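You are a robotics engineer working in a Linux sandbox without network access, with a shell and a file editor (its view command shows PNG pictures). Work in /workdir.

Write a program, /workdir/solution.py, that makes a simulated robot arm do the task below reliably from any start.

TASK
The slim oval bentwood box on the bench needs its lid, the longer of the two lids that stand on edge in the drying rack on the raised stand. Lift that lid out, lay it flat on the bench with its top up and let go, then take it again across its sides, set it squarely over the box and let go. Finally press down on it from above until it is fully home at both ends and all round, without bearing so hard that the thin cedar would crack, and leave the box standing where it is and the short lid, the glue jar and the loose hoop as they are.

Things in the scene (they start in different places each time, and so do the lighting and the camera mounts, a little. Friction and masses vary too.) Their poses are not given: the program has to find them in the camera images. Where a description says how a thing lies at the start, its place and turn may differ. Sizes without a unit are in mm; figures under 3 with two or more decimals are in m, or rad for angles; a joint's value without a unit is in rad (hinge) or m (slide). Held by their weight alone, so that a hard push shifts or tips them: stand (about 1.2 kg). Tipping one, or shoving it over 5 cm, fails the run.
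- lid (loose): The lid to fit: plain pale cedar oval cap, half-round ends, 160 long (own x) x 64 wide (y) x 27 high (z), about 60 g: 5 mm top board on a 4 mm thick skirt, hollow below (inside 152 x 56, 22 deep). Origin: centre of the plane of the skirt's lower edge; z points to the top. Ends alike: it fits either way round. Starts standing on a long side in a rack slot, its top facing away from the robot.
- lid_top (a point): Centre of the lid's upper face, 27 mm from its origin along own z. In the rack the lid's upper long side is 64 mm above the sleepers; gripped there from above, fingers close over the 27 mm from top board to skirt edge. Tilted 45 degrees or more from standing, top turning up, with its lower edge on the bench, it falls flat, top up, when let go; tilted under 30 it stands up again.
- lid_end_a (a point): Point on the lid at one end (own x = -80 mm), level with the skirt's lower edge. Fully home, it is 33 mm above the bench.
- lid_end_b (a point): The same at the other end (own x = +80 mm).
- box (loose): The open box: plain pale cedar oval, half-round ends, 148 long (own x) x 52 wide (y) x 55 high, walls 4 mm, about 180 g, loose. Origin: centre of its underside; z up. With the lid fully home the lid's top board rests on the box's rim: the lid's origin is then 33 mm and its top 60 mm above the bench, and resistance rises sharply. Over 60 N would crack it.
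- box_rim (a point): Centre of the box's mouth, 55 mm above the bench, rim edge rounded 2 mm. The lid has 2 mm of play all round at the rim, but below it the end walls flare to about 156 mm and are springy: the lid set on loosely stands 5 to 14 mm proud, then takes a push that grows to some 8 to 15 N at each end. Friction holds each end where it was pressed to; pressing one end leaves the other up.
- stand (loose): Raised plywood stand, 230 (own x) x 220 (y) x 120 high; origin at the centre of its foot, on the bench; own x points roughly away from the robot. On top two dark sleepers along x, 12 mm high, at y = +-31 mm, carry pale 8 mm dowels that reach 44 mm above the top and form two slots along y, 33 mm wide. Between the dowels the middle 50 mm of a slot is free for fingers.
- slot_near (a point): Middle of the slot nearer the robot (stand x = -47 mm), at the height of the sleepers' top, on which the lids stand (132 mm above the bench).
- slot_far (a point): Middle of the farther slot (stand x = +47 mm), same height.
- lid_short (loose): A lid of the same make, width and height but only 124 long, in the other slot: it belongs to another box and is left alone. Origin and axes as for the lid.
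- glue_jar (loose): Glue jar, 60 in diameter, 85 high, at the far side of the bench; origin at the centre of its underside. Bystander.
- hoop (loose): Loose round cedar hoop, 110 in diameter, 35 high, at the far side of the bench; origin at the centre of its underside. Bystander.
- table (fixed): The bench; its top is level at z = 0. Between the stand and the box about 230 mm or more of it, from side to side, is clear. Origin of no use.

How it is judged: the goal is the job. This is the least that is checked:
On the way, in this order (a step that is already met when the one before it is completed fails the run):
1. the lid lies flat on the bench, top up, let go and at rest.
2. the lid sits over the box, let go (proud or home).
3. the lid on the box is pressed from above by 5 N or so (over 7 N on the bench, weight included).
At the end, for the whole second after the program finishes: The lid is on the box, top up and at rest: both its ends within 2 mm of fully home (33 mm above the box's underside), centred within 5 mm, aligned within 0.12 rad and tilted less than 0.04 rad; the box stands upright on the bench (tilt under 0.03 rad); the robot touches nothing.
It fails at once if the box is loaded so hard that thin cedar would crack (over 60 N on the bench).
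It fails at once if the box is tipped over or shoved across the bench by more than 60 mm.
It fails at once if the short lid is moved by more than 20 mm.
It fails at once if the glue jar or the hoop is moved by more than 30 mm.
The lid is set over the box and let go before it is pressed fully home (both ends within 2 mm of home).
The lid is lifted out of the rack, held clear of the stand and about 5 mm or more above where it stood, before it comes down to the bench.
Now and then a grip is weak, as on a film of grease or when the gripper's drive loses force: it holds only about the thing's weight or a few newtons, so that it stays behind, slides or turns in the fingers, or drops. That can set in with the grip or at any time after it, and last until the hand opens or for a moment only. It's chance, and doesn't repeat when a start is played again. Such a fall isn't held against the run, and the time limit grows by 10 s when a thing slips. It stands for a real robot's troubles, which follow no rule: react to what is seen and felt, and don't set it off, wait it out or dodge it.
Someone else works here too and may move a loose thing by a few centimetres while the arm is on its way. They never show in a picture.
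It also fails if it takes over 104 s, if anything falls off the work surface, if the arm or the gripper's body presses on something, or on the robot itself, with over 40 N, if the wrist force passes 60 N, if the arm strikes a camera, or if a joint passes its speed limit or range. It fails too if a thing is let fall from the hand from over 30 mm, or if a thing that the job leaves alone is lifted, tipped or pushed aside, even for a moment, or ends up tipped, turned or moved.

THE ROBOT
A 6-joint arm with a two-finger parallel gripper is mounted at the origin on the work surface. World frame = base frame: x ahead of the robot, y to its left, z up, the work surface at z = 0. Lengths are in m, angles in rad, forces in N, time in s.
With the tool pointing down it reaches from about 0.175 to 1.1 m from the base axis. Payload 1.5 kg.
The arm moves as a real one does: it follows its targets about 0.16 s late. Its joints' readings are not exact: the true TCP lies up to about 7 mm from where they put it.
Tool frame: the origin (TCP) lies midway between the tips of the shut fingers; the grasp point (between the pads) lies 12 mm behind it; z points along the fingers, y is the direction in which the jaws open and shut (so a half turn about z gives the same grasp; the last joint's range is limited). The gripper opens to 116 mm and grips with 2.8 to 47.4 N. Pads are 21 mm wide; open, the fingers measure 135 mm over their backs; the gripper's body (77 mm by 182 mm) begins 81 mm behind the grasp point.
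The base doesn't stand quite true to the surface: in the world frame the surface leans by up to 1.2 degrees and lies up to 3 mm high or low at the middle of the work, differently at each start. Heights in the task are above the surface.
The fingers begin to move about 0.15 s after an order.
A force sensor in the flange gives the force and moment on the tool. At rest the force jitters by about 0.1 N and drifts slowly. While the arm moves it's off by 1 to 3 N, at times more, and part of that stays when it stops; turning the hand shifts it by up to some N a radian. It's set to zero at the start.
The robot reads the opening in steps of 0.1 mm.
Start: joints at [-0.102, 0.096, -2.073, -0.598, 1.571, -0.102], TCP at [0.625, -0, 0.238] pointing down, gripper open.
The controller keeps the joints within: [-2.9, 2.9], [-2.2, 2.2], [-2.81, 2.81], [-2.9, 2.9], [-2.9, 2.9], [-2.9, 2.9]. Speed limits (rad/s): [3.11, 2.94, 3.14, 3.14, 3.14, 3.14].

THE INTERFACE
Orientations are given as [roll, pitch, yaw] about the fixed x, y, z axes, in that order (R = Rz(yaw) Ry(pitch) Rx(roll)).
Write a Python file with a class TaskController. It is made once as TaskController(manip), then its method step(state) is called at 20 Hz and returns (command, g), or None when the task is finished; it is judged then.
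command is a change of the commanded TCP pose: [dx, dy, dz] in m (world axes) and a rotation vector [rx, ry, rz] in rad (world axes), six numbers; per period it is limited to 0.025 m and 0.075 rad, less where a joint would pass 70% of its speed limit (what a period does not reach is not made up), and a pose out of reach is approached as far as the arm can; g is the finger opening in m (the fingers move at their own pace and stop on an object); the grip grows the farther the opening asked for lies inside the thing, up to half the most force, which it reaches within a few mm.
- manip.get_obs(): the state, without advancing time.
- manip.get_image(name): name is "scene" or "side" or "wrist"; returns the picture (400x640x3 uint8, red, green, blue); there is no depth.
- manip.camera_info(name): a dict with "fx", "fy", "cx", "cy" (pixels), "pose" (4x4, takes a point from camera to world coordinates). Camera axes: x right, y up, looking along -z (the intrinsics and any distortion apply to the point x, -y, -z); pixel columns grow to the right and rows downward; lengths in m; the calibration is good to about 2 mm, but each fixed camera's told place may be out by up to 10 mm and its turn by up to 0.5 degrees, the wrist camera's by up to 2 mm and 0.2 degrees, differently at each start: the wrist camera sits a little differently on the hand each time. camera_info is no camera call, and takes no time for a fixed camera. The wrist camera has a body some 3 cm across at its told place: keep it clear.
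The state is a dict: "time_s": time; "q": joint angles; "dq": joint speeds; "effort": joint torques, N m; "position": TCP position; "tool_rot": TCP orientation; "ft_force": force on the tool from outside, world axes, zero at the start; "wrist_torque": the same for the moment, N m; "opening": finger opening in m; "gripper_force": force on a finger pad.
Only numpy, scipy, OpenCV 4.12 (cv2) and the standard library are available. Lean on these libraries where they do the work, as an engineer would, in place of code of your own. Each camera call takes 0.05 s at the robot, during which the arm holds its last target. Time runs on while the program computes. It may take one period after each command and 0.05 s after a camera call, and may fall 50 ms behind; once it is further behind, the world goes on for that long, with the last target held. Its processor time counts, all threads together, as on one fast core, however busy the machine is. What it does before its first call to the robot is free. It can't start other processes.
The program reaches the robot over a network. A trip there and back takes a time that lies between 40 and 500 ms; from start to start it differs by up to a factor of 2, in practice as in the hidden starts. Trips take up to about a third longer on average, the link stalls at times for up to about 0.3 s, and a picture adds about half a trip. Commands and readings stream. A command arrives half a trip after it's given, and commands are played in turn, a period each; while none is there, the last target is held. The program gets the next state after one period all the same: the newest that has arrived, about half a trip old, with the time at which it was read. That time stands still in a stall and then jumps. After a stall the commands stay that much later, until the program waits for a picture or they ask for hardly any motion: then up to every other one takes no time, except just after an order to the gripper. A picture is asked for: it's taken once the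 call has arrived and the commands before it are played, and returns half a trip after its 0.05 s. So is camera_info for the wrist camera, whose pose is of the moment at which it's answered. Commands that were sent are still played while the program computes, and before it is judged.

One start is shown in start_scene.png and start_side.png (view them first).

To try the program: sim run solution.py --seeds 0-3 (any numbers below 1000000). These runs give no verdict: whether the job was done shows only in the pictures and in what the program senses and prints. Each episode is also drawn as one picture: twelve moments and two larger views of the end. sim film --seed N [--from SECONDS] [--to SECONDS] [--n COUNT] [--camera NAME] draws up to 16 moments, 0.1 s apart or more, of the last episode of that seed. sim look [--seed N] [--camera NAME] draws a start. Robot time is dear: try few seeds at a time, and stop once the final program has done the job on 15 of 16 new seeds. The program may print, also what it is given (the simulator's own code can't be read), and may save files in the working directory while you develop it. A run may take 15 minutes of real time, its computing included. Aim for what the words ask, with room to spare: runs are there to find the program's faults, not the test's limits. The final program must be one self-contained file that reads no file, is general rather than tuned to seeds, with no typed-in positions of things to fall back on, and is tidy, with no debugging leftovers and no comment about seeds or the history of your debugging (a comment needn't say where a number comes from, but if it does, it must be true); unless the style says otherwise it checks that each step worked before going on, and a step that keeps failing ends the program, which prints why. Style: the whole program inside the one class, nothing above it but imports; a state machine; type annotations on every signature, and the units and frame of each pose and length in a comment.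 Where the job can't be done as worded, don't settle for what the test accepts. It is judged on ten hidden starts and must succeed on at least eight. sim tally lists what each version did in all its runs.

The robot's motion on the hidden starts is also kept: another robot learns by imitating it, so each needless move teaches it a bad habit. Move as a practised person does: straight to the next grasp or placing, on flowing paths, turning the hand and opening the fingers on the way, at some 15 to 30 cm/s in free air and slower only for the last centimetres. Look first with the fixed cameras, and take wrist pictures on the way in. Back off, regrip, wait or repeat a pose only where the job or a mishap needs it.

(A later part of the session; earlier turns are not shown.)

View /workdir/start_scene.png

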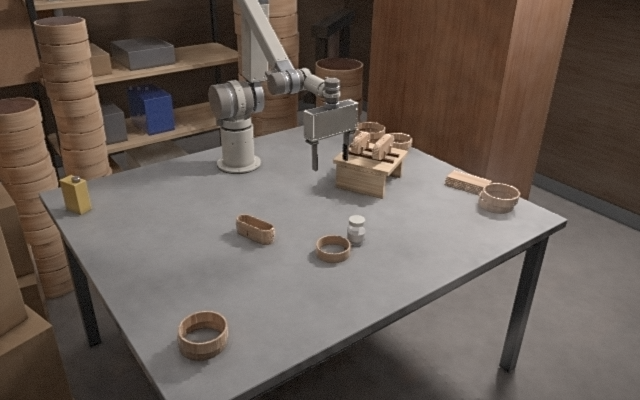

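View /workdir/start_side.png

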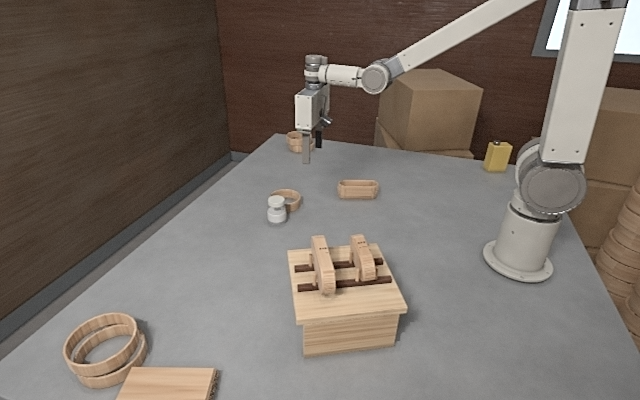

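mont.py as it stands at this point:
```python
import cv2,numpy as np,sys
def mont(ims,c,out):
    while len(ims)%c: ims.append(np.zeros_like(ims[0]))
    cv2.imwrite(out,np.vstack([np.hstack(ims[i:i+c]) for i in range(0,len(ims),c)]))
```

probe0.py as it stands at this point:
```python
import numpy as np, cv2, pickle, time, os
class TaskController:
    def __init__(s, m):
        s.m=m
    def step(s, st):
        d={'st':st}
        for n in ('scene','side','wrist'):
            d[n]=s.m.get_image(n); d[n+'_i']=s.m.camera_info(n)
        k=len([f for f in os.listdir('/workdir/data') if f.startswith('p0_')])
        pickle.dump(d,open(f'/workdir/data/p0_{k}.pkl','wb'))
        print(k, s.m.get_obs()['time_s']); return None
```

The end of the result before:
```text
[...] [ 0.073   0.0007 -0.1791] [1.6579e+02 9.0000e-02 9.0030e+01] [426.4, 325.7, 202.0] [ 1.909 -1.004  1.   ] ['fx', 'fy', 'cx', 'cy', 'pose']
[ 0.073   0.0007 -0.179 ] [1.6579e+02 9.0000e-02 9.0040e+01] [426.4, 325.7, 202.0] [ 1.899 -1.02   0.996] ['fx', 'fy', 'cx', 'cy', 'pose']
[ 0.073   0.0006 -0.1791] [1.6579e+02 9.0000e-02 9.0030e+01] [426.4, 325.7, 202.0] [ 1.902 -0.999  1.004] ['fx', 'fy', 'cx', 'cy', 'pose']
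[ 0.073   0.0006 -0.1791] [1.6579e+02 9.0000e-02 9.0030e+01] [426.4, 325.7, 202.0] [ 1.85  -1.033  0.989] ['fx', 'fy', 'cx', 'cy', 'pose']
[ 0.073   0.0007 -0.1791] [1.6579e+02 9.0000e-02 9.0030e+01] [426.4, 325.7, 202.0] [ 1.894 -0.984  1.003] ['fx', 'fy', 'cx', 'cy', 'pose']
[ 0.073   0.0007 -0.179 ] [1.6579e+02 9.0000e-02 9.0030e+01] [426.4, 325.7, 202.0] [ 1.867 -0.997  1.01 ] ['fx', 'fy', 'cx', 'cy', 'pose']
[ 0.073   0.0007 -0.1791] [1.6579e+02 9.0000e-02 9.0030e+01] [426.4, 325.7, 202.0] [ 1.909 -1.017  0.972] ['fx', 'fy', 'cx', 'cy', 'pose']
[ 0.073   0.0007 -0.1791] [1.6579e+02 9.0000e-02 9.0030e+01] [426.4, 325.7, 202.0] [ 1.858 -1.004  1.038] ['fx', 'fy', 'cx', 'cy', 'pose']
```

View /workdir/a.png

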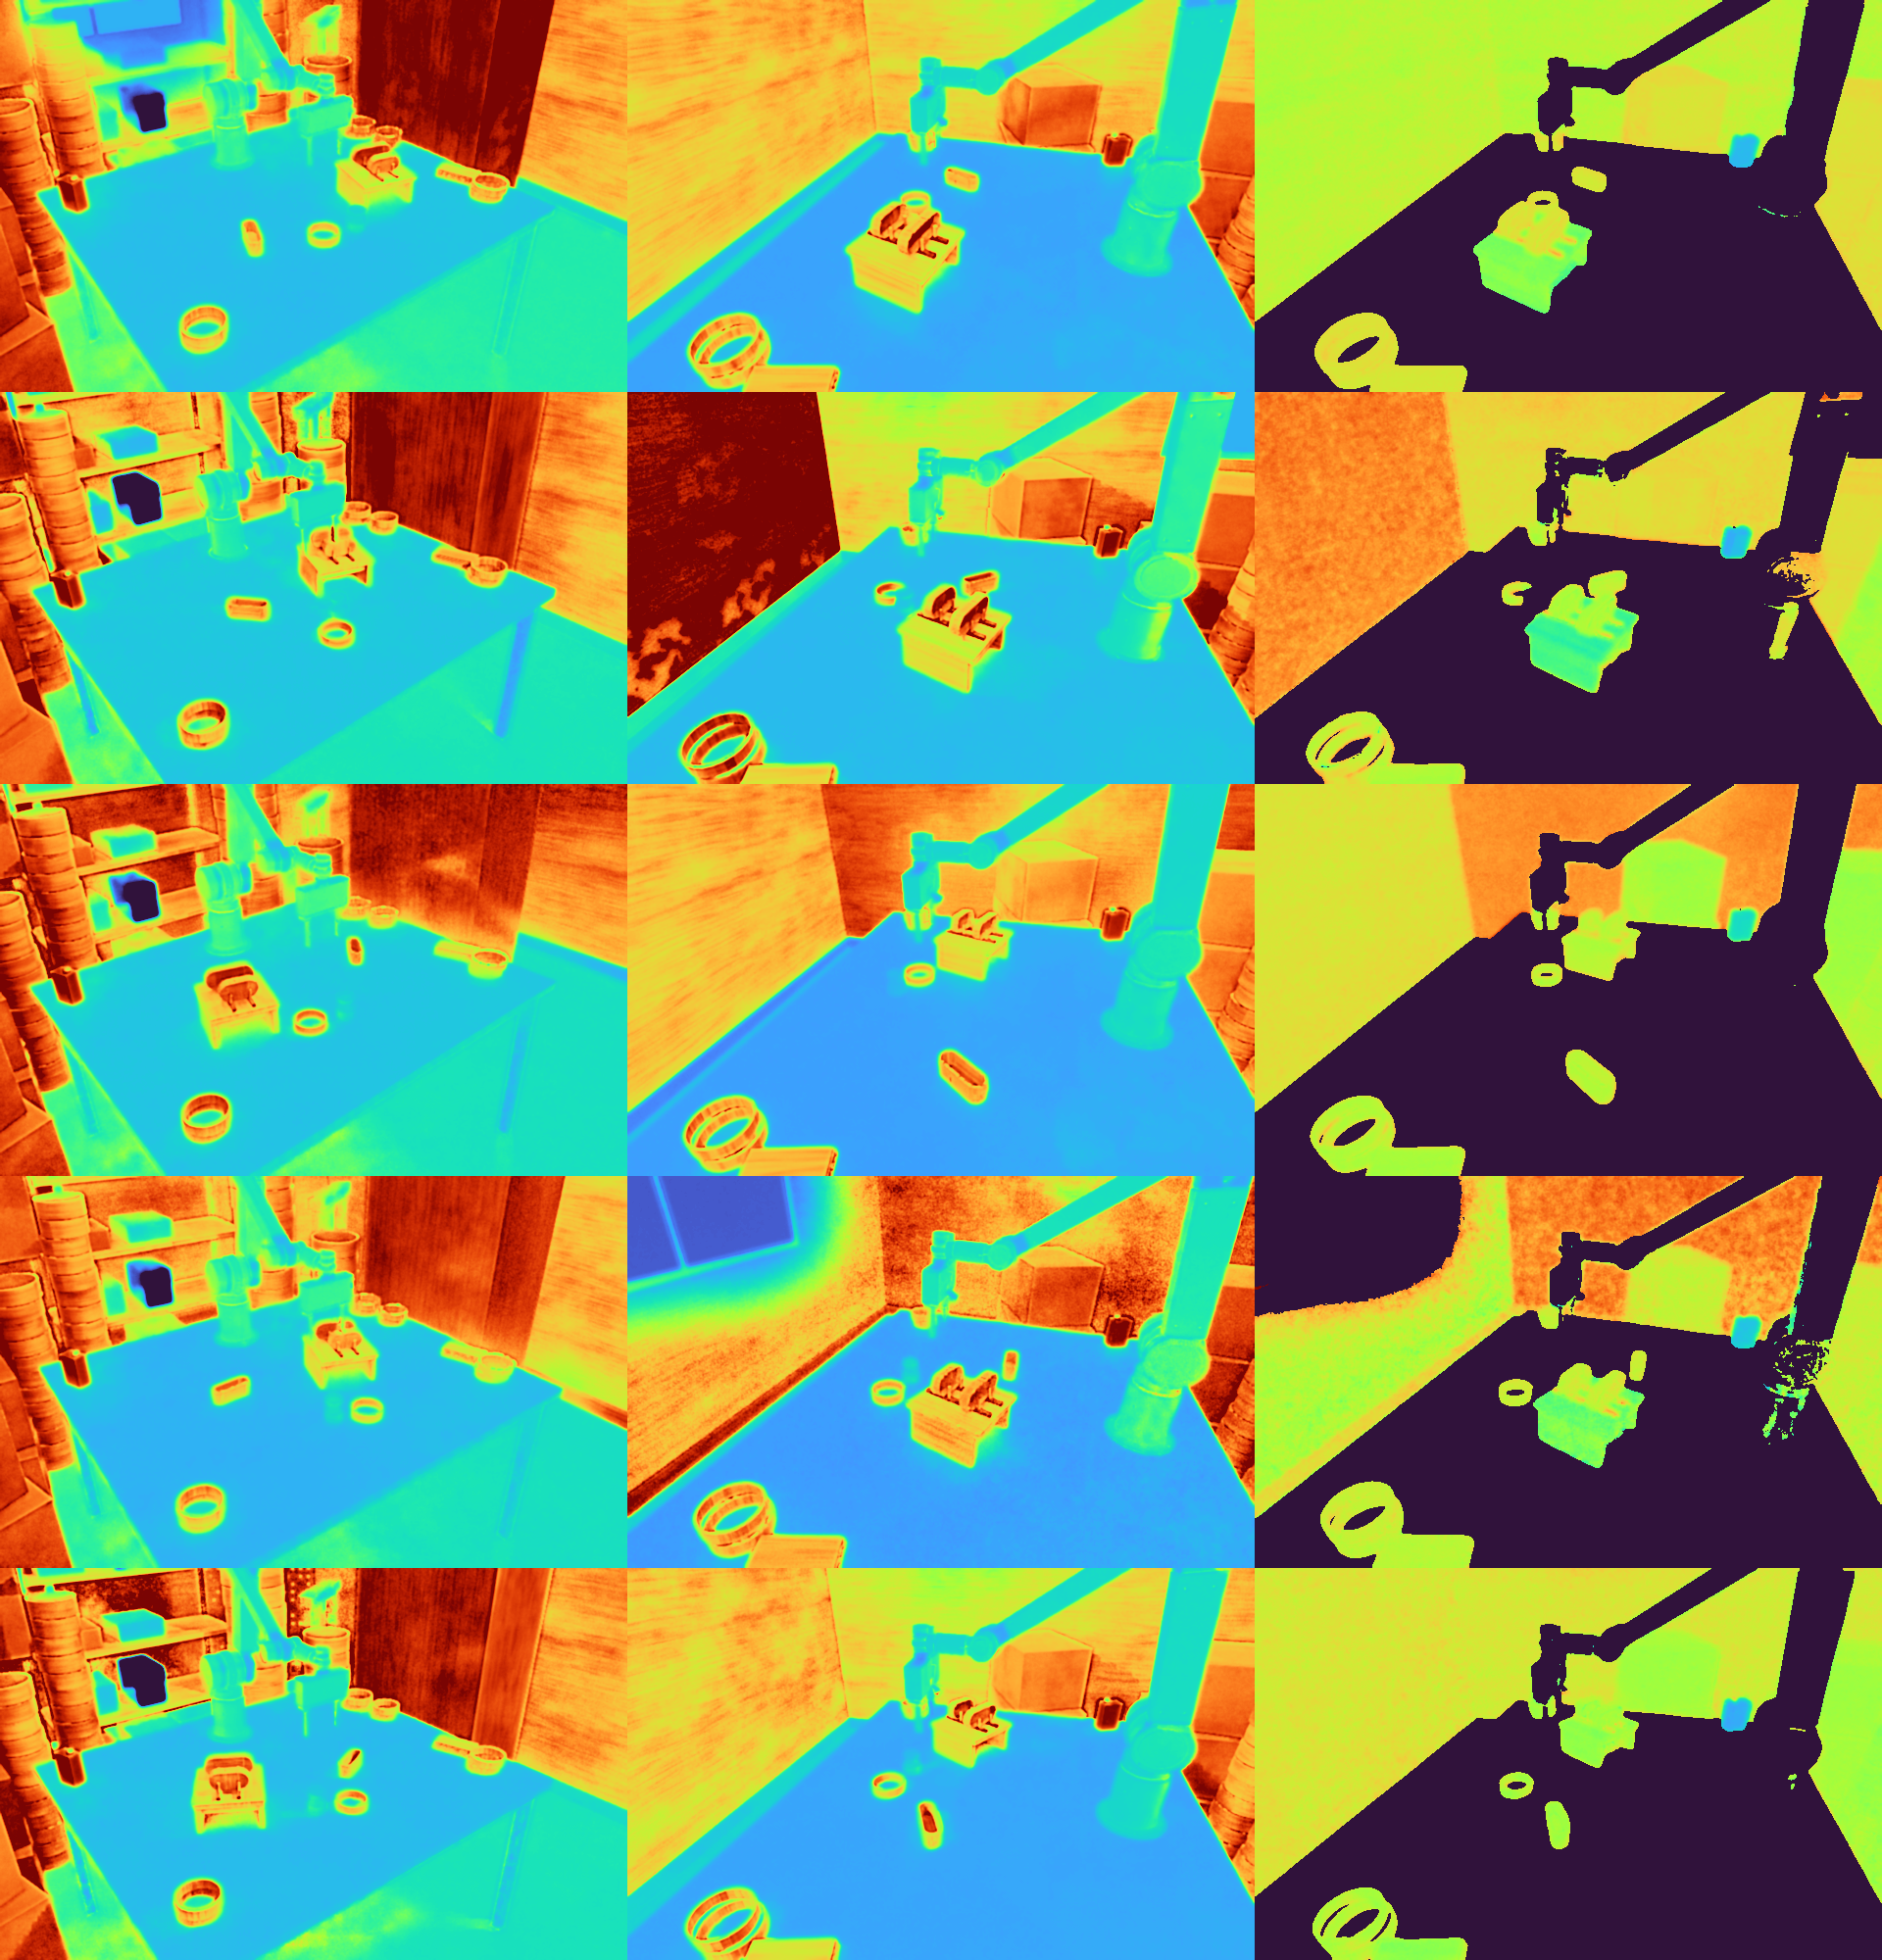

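```bash
cd /workdir; cat > vis.py <<'E'
import numpy as np, cv2, time
from scipy.spatial.transform import Rotation as R
from scipy import ndimage
from scipy.optimize import least_squares
def pose(p,yaw=0):
    T=np.eye(4);T[:3,:3]=R.from_euler('z',yaw).as_matrix();T[:3,3]=p;return T
def ap(T,p): return p@T[:3,:3].T+T[:3,3]
def block(x,y,z): return np.array([(a,b,c) for a in x for b in y for c in z],float)
def oval(L,W,z,n=13):
    a=np.linspace(-np.pi/2,np.pi/2,n);h=np.c_[(L-W)/2+W/2*np.cos(a),W/2*np.sin(a)]
    return np.c_[np.r_[h,-h],np.full(2*n,z)]
STAND=[block((-.115,.115),(-.11,.11),(.105,.12))]+[block((-.105,.105),(s*.09,s*.105),(0,.105)) for s in(-1,1)]
def racked(L,x):
    o=np.r_[oval(L,.064,-.0135),oval(L,.064,.0135)]
    return np.c_[o[:,2]+x,o[:,0],o[:,1]+.164]
RACK=STAND+[racked(.142,-.047),racked(.142,.047)]
BOX=[np.r_[oval(.148,.052,0),oval(.148,.052,.055),oval(.156,.052,.035)]]
HOOP=[np.r_[oval(.11,.11,0),oval(.11,.11,.035)]]
class View:
    def __init__(s,im,i,T=None):
        s.im=im;s.T=i['pose'] if T is None else T;s.Ti=np.linalg.inv(s.T);s.f=np.array([i['fx'],-i['fy']]);s.c=np.array([i['cx'],i['cy']])
        a=cv2.GaussianBlur(im.astype(np.float32),(0,0),0.7)+4;s.a=a
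        w=np.log(a[...,0]/a[...,2]); s.w=w
        s.wood=np.clip((w-.15)/.2,0,1)
    def px(s,p):
        q=ap(s.Ti,p);return s.c+s.f*q[...,:2]/-q[...,2:]
def samp(m,uv):
    sh=uv.shape[:-1];uv=uv.reshape(-1,sh[-1],2).astype(np.float32)
    return cv2.remap(m,uv,None,cv2.INTER_LINEAR,borderMode=cv2.BORDER_REPLICATE).reshape(sh+m.shape[2:])
def outline(v,parts,T,n=80):
    H=[]
    for p in parts:
        uv=v.px(ap(T,p));k=cv2.convexHull(uv.astype(np.float32),returnPoints=False)[:,0];k=np.r_[k,k[0]]
        H.append((p[k],uv[k]))
    step=sum(np.linalg.norm(np.diff(u,axis=0),axis=1).sum() for _,u in H)/n
    P=[];N=[]
    for i,(p,u) in enumerate(H):
        d=np.diff(u,axis=0);l=np.linalg.norm(d,axis=1)+1e-9;c=np.r_[0,np.cumsum(l)];t=np.arange(step/2,c[-1],step);k=np.searchsorted(c,t)-1
        q=p[k]+(p[k+1]-p[k])*((t-c[k])/l[k])[:,None];nn=np.c_[d[k,1],-d[k,0]]/l[k,None]
        e=v.px(ap(T,q))+nn*1.5;ok=np.ones(len(q),bool)
        for j,(_,w) in enumerate(H):
            if j!=i:
                dd=np.diff(w,axis=0);m=np.c_[dd[:,1],-dd[:,0]]
                ok&=(e@m.T-(w[:-1]*m).sum(1)).max(1)>0
        P.append(q[ok]);N.append(nn[ok])
    return np.concatenate(P),np.concatenate(N)
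def search(views,parts,core,yaws,avoid=()):
    g=np.stack(np.meshgrid(np.arange(.25,1.0,.01),np.arange(-.5,.5,.01),[0.],indexing='ij'),-1)[:,:,0]
    ok=np.ones(g.shape[:2],bool)
    for v in views: ok&=samp(cv2.dilate(v.wood,np.ones((13,13))),v.px(g+[0,0,core]))>.5
    for p,r in avoid: ok&=np.linalg.norm(g[...,:2]-p[:2],axis=-1)>r
    lab,n=ndimage.label(ok)
    S=np.zeros((len(views),len(yaws))+ok.shape,np.float32)
    for l in range(1,n+1):
        m=lab==l;c=g[m]
        for a,v in enumerate(views):
            for b,y in enumerate(yaws):
                T=pose(c.mean(0),y);P,N=outline(v,parts,T,30*len(parts))
                uv=v.px(c[:,None]+P@T[:3,:3].T)
                S[a,b][m]=(samp(v.wood,uv-2*N)-samp(v.wood,uv+2*N)).mean(1)
    J=ndimage.maximum_filter(S,(1,1,5,5)).mean(0)+.2*S.mean(0)
    b,i,j=np.unravel_index(J.argmax(),J.shape)
    return pose(g[i,j],yaws[b]),J.max()/1.2
def draw(v,parts,T,im,sc=1,col=(0,255,0)):
    P,N=outline(v,parts,T,200)
    for u in v.px(ap(T,P)): cv2.circle(im,tuple(np.round((u+.5)*sc-.5).astype(int)),1,col,-1)
def yaw(T): return np.arctan2(T[1,0],T[0,0])
E
cat > t2.py <<'E'
from vis import *
from mont import *
import pickle
cv2.setNumThreads(1)
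o=[]
for i in range(12):
    d=pickle.load(open(f'data/p0_{i}.pkl','rb'));t=time.time()
    V=[View(d[n],d[n+'_i']) for n in('scene','side')]
    S,s=search(V,RACK,.11,np.radians(np.arange(-70,71,10)));t1=time.time()
    B,b=search(V,BOX,.03,np.radians(np.arange(0,180,15)),[(S[:3,3],.25)])
    H,h=search(V,HOOP,.02,[0],[(S[:3,3],.16),(B[:3,3],.09)])
    print(i,*[f'{T[:2,3].round(2)} {np.degrees(yaw(T)):.0f} s={x:.2f}' for T,x in((S,s),(B,b),(H,h))],round(t1-t,2),round(time.time()-t,2))
    for v in V:
        im=cv2.resize(v.im[:,:,::-1],None,fx=2,fy=2)
        for p,T in((RACK,S),(BOX,B),(HOOP,H)): draw(v,p,T,im,2)
        o.append(im[240:740,360:960])
mont(o[:12],4,'a.png')
E
python3 t2.py
```

View /workdir/a.png

```text
0 [0.6  0.28] -10 s=0.38 [ 0.59 -0.26] 150 s=0.64 [ 0.7  -0.05] 0 s=0.54 0.17 0.2
1 [0.49 0.18] -20 s=0.42 [ 0.49 -0.21] 45 s=0.74 [ 0.8  -0.07] 0 s=0.63 0.21 0.25
2 [0.47 0.38] 0 s=0.32 [ 0.59 -0.23] 30 s=0.74 [0.74 0.05] 0 s=0.64 0.13 0.17
3 [ 0.42 -0.26] -20 s=0.35 [0.55 0.31] 0 s=0.67 [ 0.8 -0.1] 0 s=0.72 0.18 0.21
4 [0.48 0.36] 0 s=0.31 [ 0.6  -0.26] 135 s=0.52 [ 0.76 -0.04] 0 s=0.47 0.23 0.26
5 [ 0.54 -0.31] -30 s=0.31 [0.55 0.2 ] 120 s=0.55 [0.75 0.03] 0 s=0.66 0.17 0.2
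6 [0.54 0.25] 10 s=0.42 [ 0.52 -0.27] 75 s=0.67 [0.7  0.08] 0 s=0.43 0.16 0.19
7 [ 0.54 -0.28] -20 s=0.39 [0.44 0.34] 150 s=0.65 [ 0.71 -0.11] 0 s=0.77 0.22 0.25
8 [0.51 0.15] -20 s=0.45 [ 0.43 -0.27] 90 s=0.56 [0.79 0.04] 0 s=0.59 0.19 0.22
9 [ 0.53 -0.24] 20 s=0.41 [0.61 0.24] 135 s=0.46 [ 0.72 -0.01] 0 s=0.54 0.17 0.2
10 [0.45 0.19] 30 s=0.39 [ 0.6  -0.32] 105 s=0.63 [0.77 0.06] 0 s=0.60 0.23 0.26
11 [0.48 0.22] -40 s=0.30 [ 0.58 -0.29] 105 s=0.77 [0.75 0.01] 0 s=0.76 0.16 0.19
```

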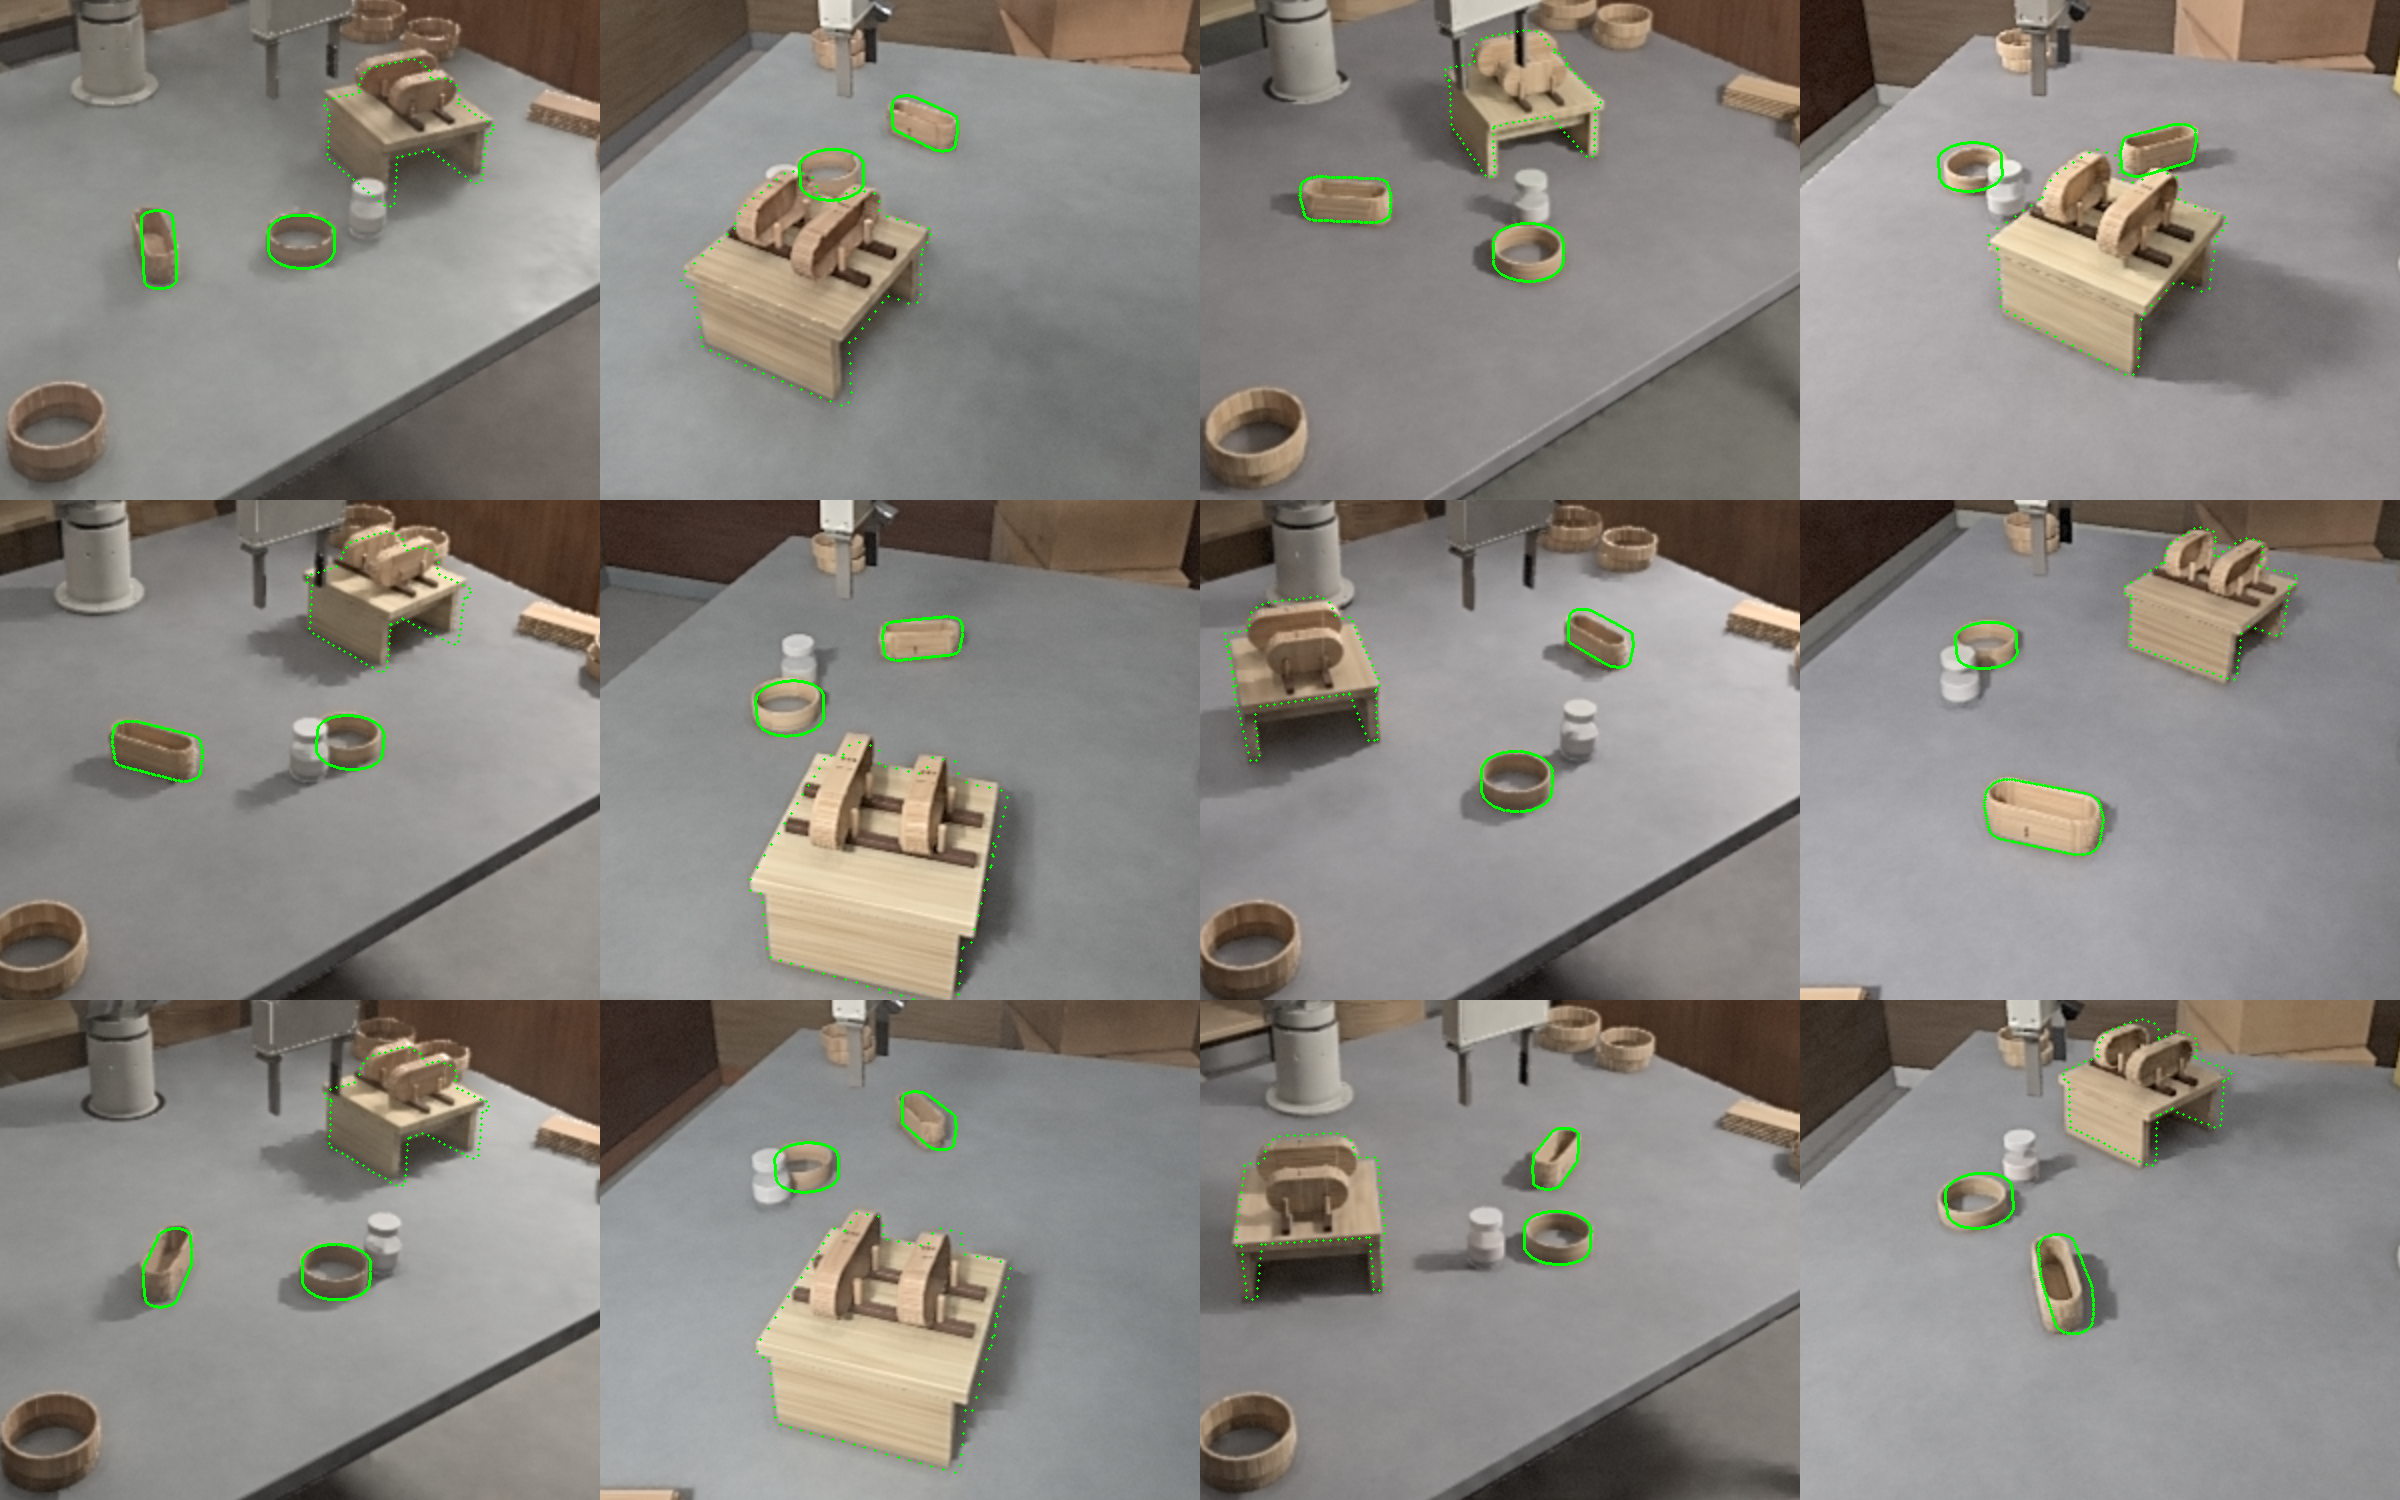

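```bash
cd /workdir; cat >> vis.py <<'E'
def edges(v,uv,N,r):
    t=np.arange(-r-3,r+3.01,.5)
    q=uv[:,None]+t[:,None]*N[:,None]
    w=samp(v.wood,q)
    sc=(w[:,:-12]+w[:,2:-10])/2-(w[:,12:]+w[:,10:-2])/2
    c=samp(v.chroma,q);g=(c[:,5:-7]-c[:,7:-5]);tt=t[6:-6]
    s=np.maximum(g,0)*(sc>.5)*(1-.3*np.abs(tt)/r)
    k=s.argmax(1).clip(1,len(tt)-2);i=np.arange(len(k))
    a,b,c=g[i,k-1],g[i,k],g[i,k+1]
    off=tt[k]+.5*np.clip(.5*(a-c)/np.minimum(a-2*b+c,-1e-6),-1,1)
    ins=(uv>4).all(1)&(uv<[635,385]).all(1)
    return off,(s[i,k]>0)&ins,ins
def moved(T,x):
    U=T.copy();U[:3,:3]=R.from_rotvec(x[3:]).as_matrix()@T[:3,:3];U[:3,3]+=x[:3];return U
def fit(views,parts,T0,sig,reach=(12,6,3),n=120):
    x=np.zeros(6);sig=np.array(sig)
    for r in reach:
        T=moved(T0,x*sig);M=[];tot=0
        for v in views:
            P,N=outline(v,parts,T,n*len(parts));uv=v.px(ap(T,P));o,ok,ins=edges(v,uv,N,r);tot+=ins.sum()
            M.append((v,P[ok],N[ok],(uv+o[:,None]*N)[ok]))
        def res(x):
            T=moved(T0,x*sig)
            return np.concatenate([((v.px(ap(T,P))-e)*N).sum(1) for v,P,N,e in M]+[x])
        s=least_squares(res,x,loss='cauchy',f_scale=r/4,max_nfev=8);x=s.x
    f=s.fun[:-6]
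    return moved(T0,x*sig),(np.abs(f)<1.2).sum()/max(tot,1),np.median(np.abs(f)),np.median(f)
E
sed -i 's/        s.wood=np.clip.*/&; s.chroma=a[...,0]-a[...,2]/' vis.py
cat > probe1.py <<'E'
import sys; sys.path.insert(0,'/workdir')
exec(open('/workdir/vis.py').read())
import pickle,os
def tool(p,y): 
    T=pose(p);T[:3,:3]=R.from_euler('xyz',[np.pi,0,y]).as_matrix();return T
class TaskController:
    def __init__(s,m): s.m=m;s.gen=None;s.g=.116;s.log=[];s.pics=[]
    def step(s,st):
        s.st=st
        if s.gen is None: s.cmd=s.meas();s.gen=s.run()
        try: c=next(s.gen)
        except StopIteration:
            k=len([f for f in os.listdir('/workdir/data') if f.startswith('p1_')])
            pickle.dump((s.log,s.pics),open(f'/workdir/data/p1_{k}.pkl','wb'));return None
        d=np.r_[c[:3,3]-s.cmd[:3,3],R.from_matrix(c[:3,:3]@s.cmd[:3,:3].T).as_rotvec()];s.cmd=c
        s.log.append((st,c));return d,s.g
    def meas(s):
        T=pose(s.st['position']);T[:3,:3]=R.from_euler('xyz',s.st['tool_rot']).as_matrix();return T
    def go(s,T):
        A=s.cmd;d=np.r_[T[:3,3]-A[:3,3],R.from_matrix(T[:3,:3]@A[:3,:3].T).as_rotvec()]
        n=int(max(np.linalg.norm(d[:3])/.2,np.linalg.norm(d[3:])/.85,.4)*20)+1
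        for i in range(1,n+1): u=i/n;yield moved(A,d*u*u*(3-2*u))
        for i in range(12): yield T
    def pic(s,tag,T):
        im=s.m.get_image('wrist');s.pics.append((tag,im,s.m.camera_info('wrist'),s.m.get_obs(),T))
    def run(s):
        V=[View(s.m.get_image(n),s.m.camera_info(n)) for n in('scene','side')]
        S,_=search(V,RACK,.11,np.radians(np.arange(-70,71,10)))
        B,_=search(V,BOX,.03,np.radians(np.arange(0,180,15)),[(S[:3,3],.25)])
        sg=[.02,.02,.003,1e-4,1e-4,.2]
        S=fit(V,RACK,S,sg,(6,4))[0];B=fit(V,BOX,B,sg,(6,4))[0]
        y=yaw(S)+np.pi/2*(1 if yaw(S)<0 else -1)
        yield from s.go(tool(S[:3,3]+[0,0,.27],y));s.pic('stand',S)
        if not FULL: return
        yb=y+(yaw(B)-y+np.pi/2)%np.pi-np.pi/2
        yield from s.go(tool(B[:3,3]+[0,0,.25],yb));s.pic('box',B)
        for off,z in((0,.13),(.09,.10),(-.09,.10)):
            T=tool(B[:3,3]+[0,0,z],yb);T[:3,3]+=T[:3,1]*off
            yield from s.go(T);s.pic('box',B)
        s.g=0.
        p=(S[:3,3]*.4+B[:3,3]*.6);p[2]=.12
        yield from s.go(tool(p,yb));s.pic('shut',B);p[2]=.015
        yield from s.go(tool(p,yb));f0=s.st['ft_force'][2]
        while s.st['ft_force'][2]-f0<8 and p[2]>-.02: p[2]-=.0003;yield tool(p,yb)
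        for i in range(15): yield s.cmd
        p[2]=.03;yield from s.go(tool(p,yb))
FULL=len([f for f in os.listdir('/workdir/data') if f.startswith('p1_')])<2
E
for s in 0 7 8 2 5 ; do sim run probe1.py --seeds $s; done
python3 -c "
from mont import *
import pickle
o=[]
for k in range(5): o+=[p[1][:,:,::-1] for p in pickle.load(open(f'data/p1_{k}.pkl','rb'))[1]]
mont(o,3,'a.png')
from vis import *
np.set_printoptions(precision=4,suppress=True,linewidth=200)
L=pickle.load(open('data/p1_0.pkl','rb'))[0]
for i,(st,c) in enumerate(L):
  if i<60 and i%2==0 or i>len(L)-90 and i%2==0: print(i,round(st['time_s'],2),c[:3,3],st['position'],st['ft_force'].round(1),st['q'].round(2))
"
```

View /workdir/a.png

```text
seed 0: ran (18.99 s, 0.25 s of it while the program computed)
  peaks (forces smoothed over 0.04 s; joint_speed as a share of its limit): {'wrist_N': 29.45, 'joint_speed': 0.4}
seed 0 drawn, picture: /workdir/pics/film_13_0.png
1 run
seed 7: stopped at 19.49 s: the force at the wrist passed 60 N (19.49 s, 0.29 s of it while the program computed)
  peaks (forces smoothed over 0.04 s; joint_speed as a share of its limit): {'wrist_N': 61.97, 'joint_speed': 0.54}
seed 7 drawn, picture: /workdir/pics/film_14_7.png
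1 run
seed 8: stopped at 18.47 s: the force at the wrist passed 60 N (18.47 s, 0.33 s of it while the program computed)
  peaks (forces smoothed over 0.04 s; joint_speed as a share of its limit): {'wrist_N': 61.68, 'joint_speed': 0.31}
seed 8 drawn, picture: /workdir/pics/film_15_8.png
1 run
seed 2: stopped at 21.24 s: the force at the wrist passed 60 N (21.24 s, 0.21 s of it while the program computed)
  peaks (forces smoothed over 0.04 s; joint_speed as a share of its limit): {'wrist_N': 60.56, 'joint_speed': 0.5}
seed 2 drawn, picture: /workdir/pics/film_16_2.png
1 run
seed 5: stopped at 18.55 s: the force at the wrist passed 60 N (18.55 s, 0.26 s of it while the program computed)
  peaks (forces smoothed over 0.04 s; joint_speed as a share of its limit): {'wrist_N': 60.74, 'joint_speed': 0.44}
seed 5 drawn, picture: /workdir/pics/film_17_5.png
1 run
Traceback (most recent call last):
  File "<string>", line 5, in <module>
    for k in range(5): o+=[p[1][:,:,::-1] for p in pickle.load(open(f'data/p1_{k}.pkl','rb'))[1]]
                                                               ~~~~^^^^^^^^^^^^^^^^^^^^^^^^^
FileNotFoundError: [Errno 2] No such file or directory: 'data/p1_1.pkl'
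```

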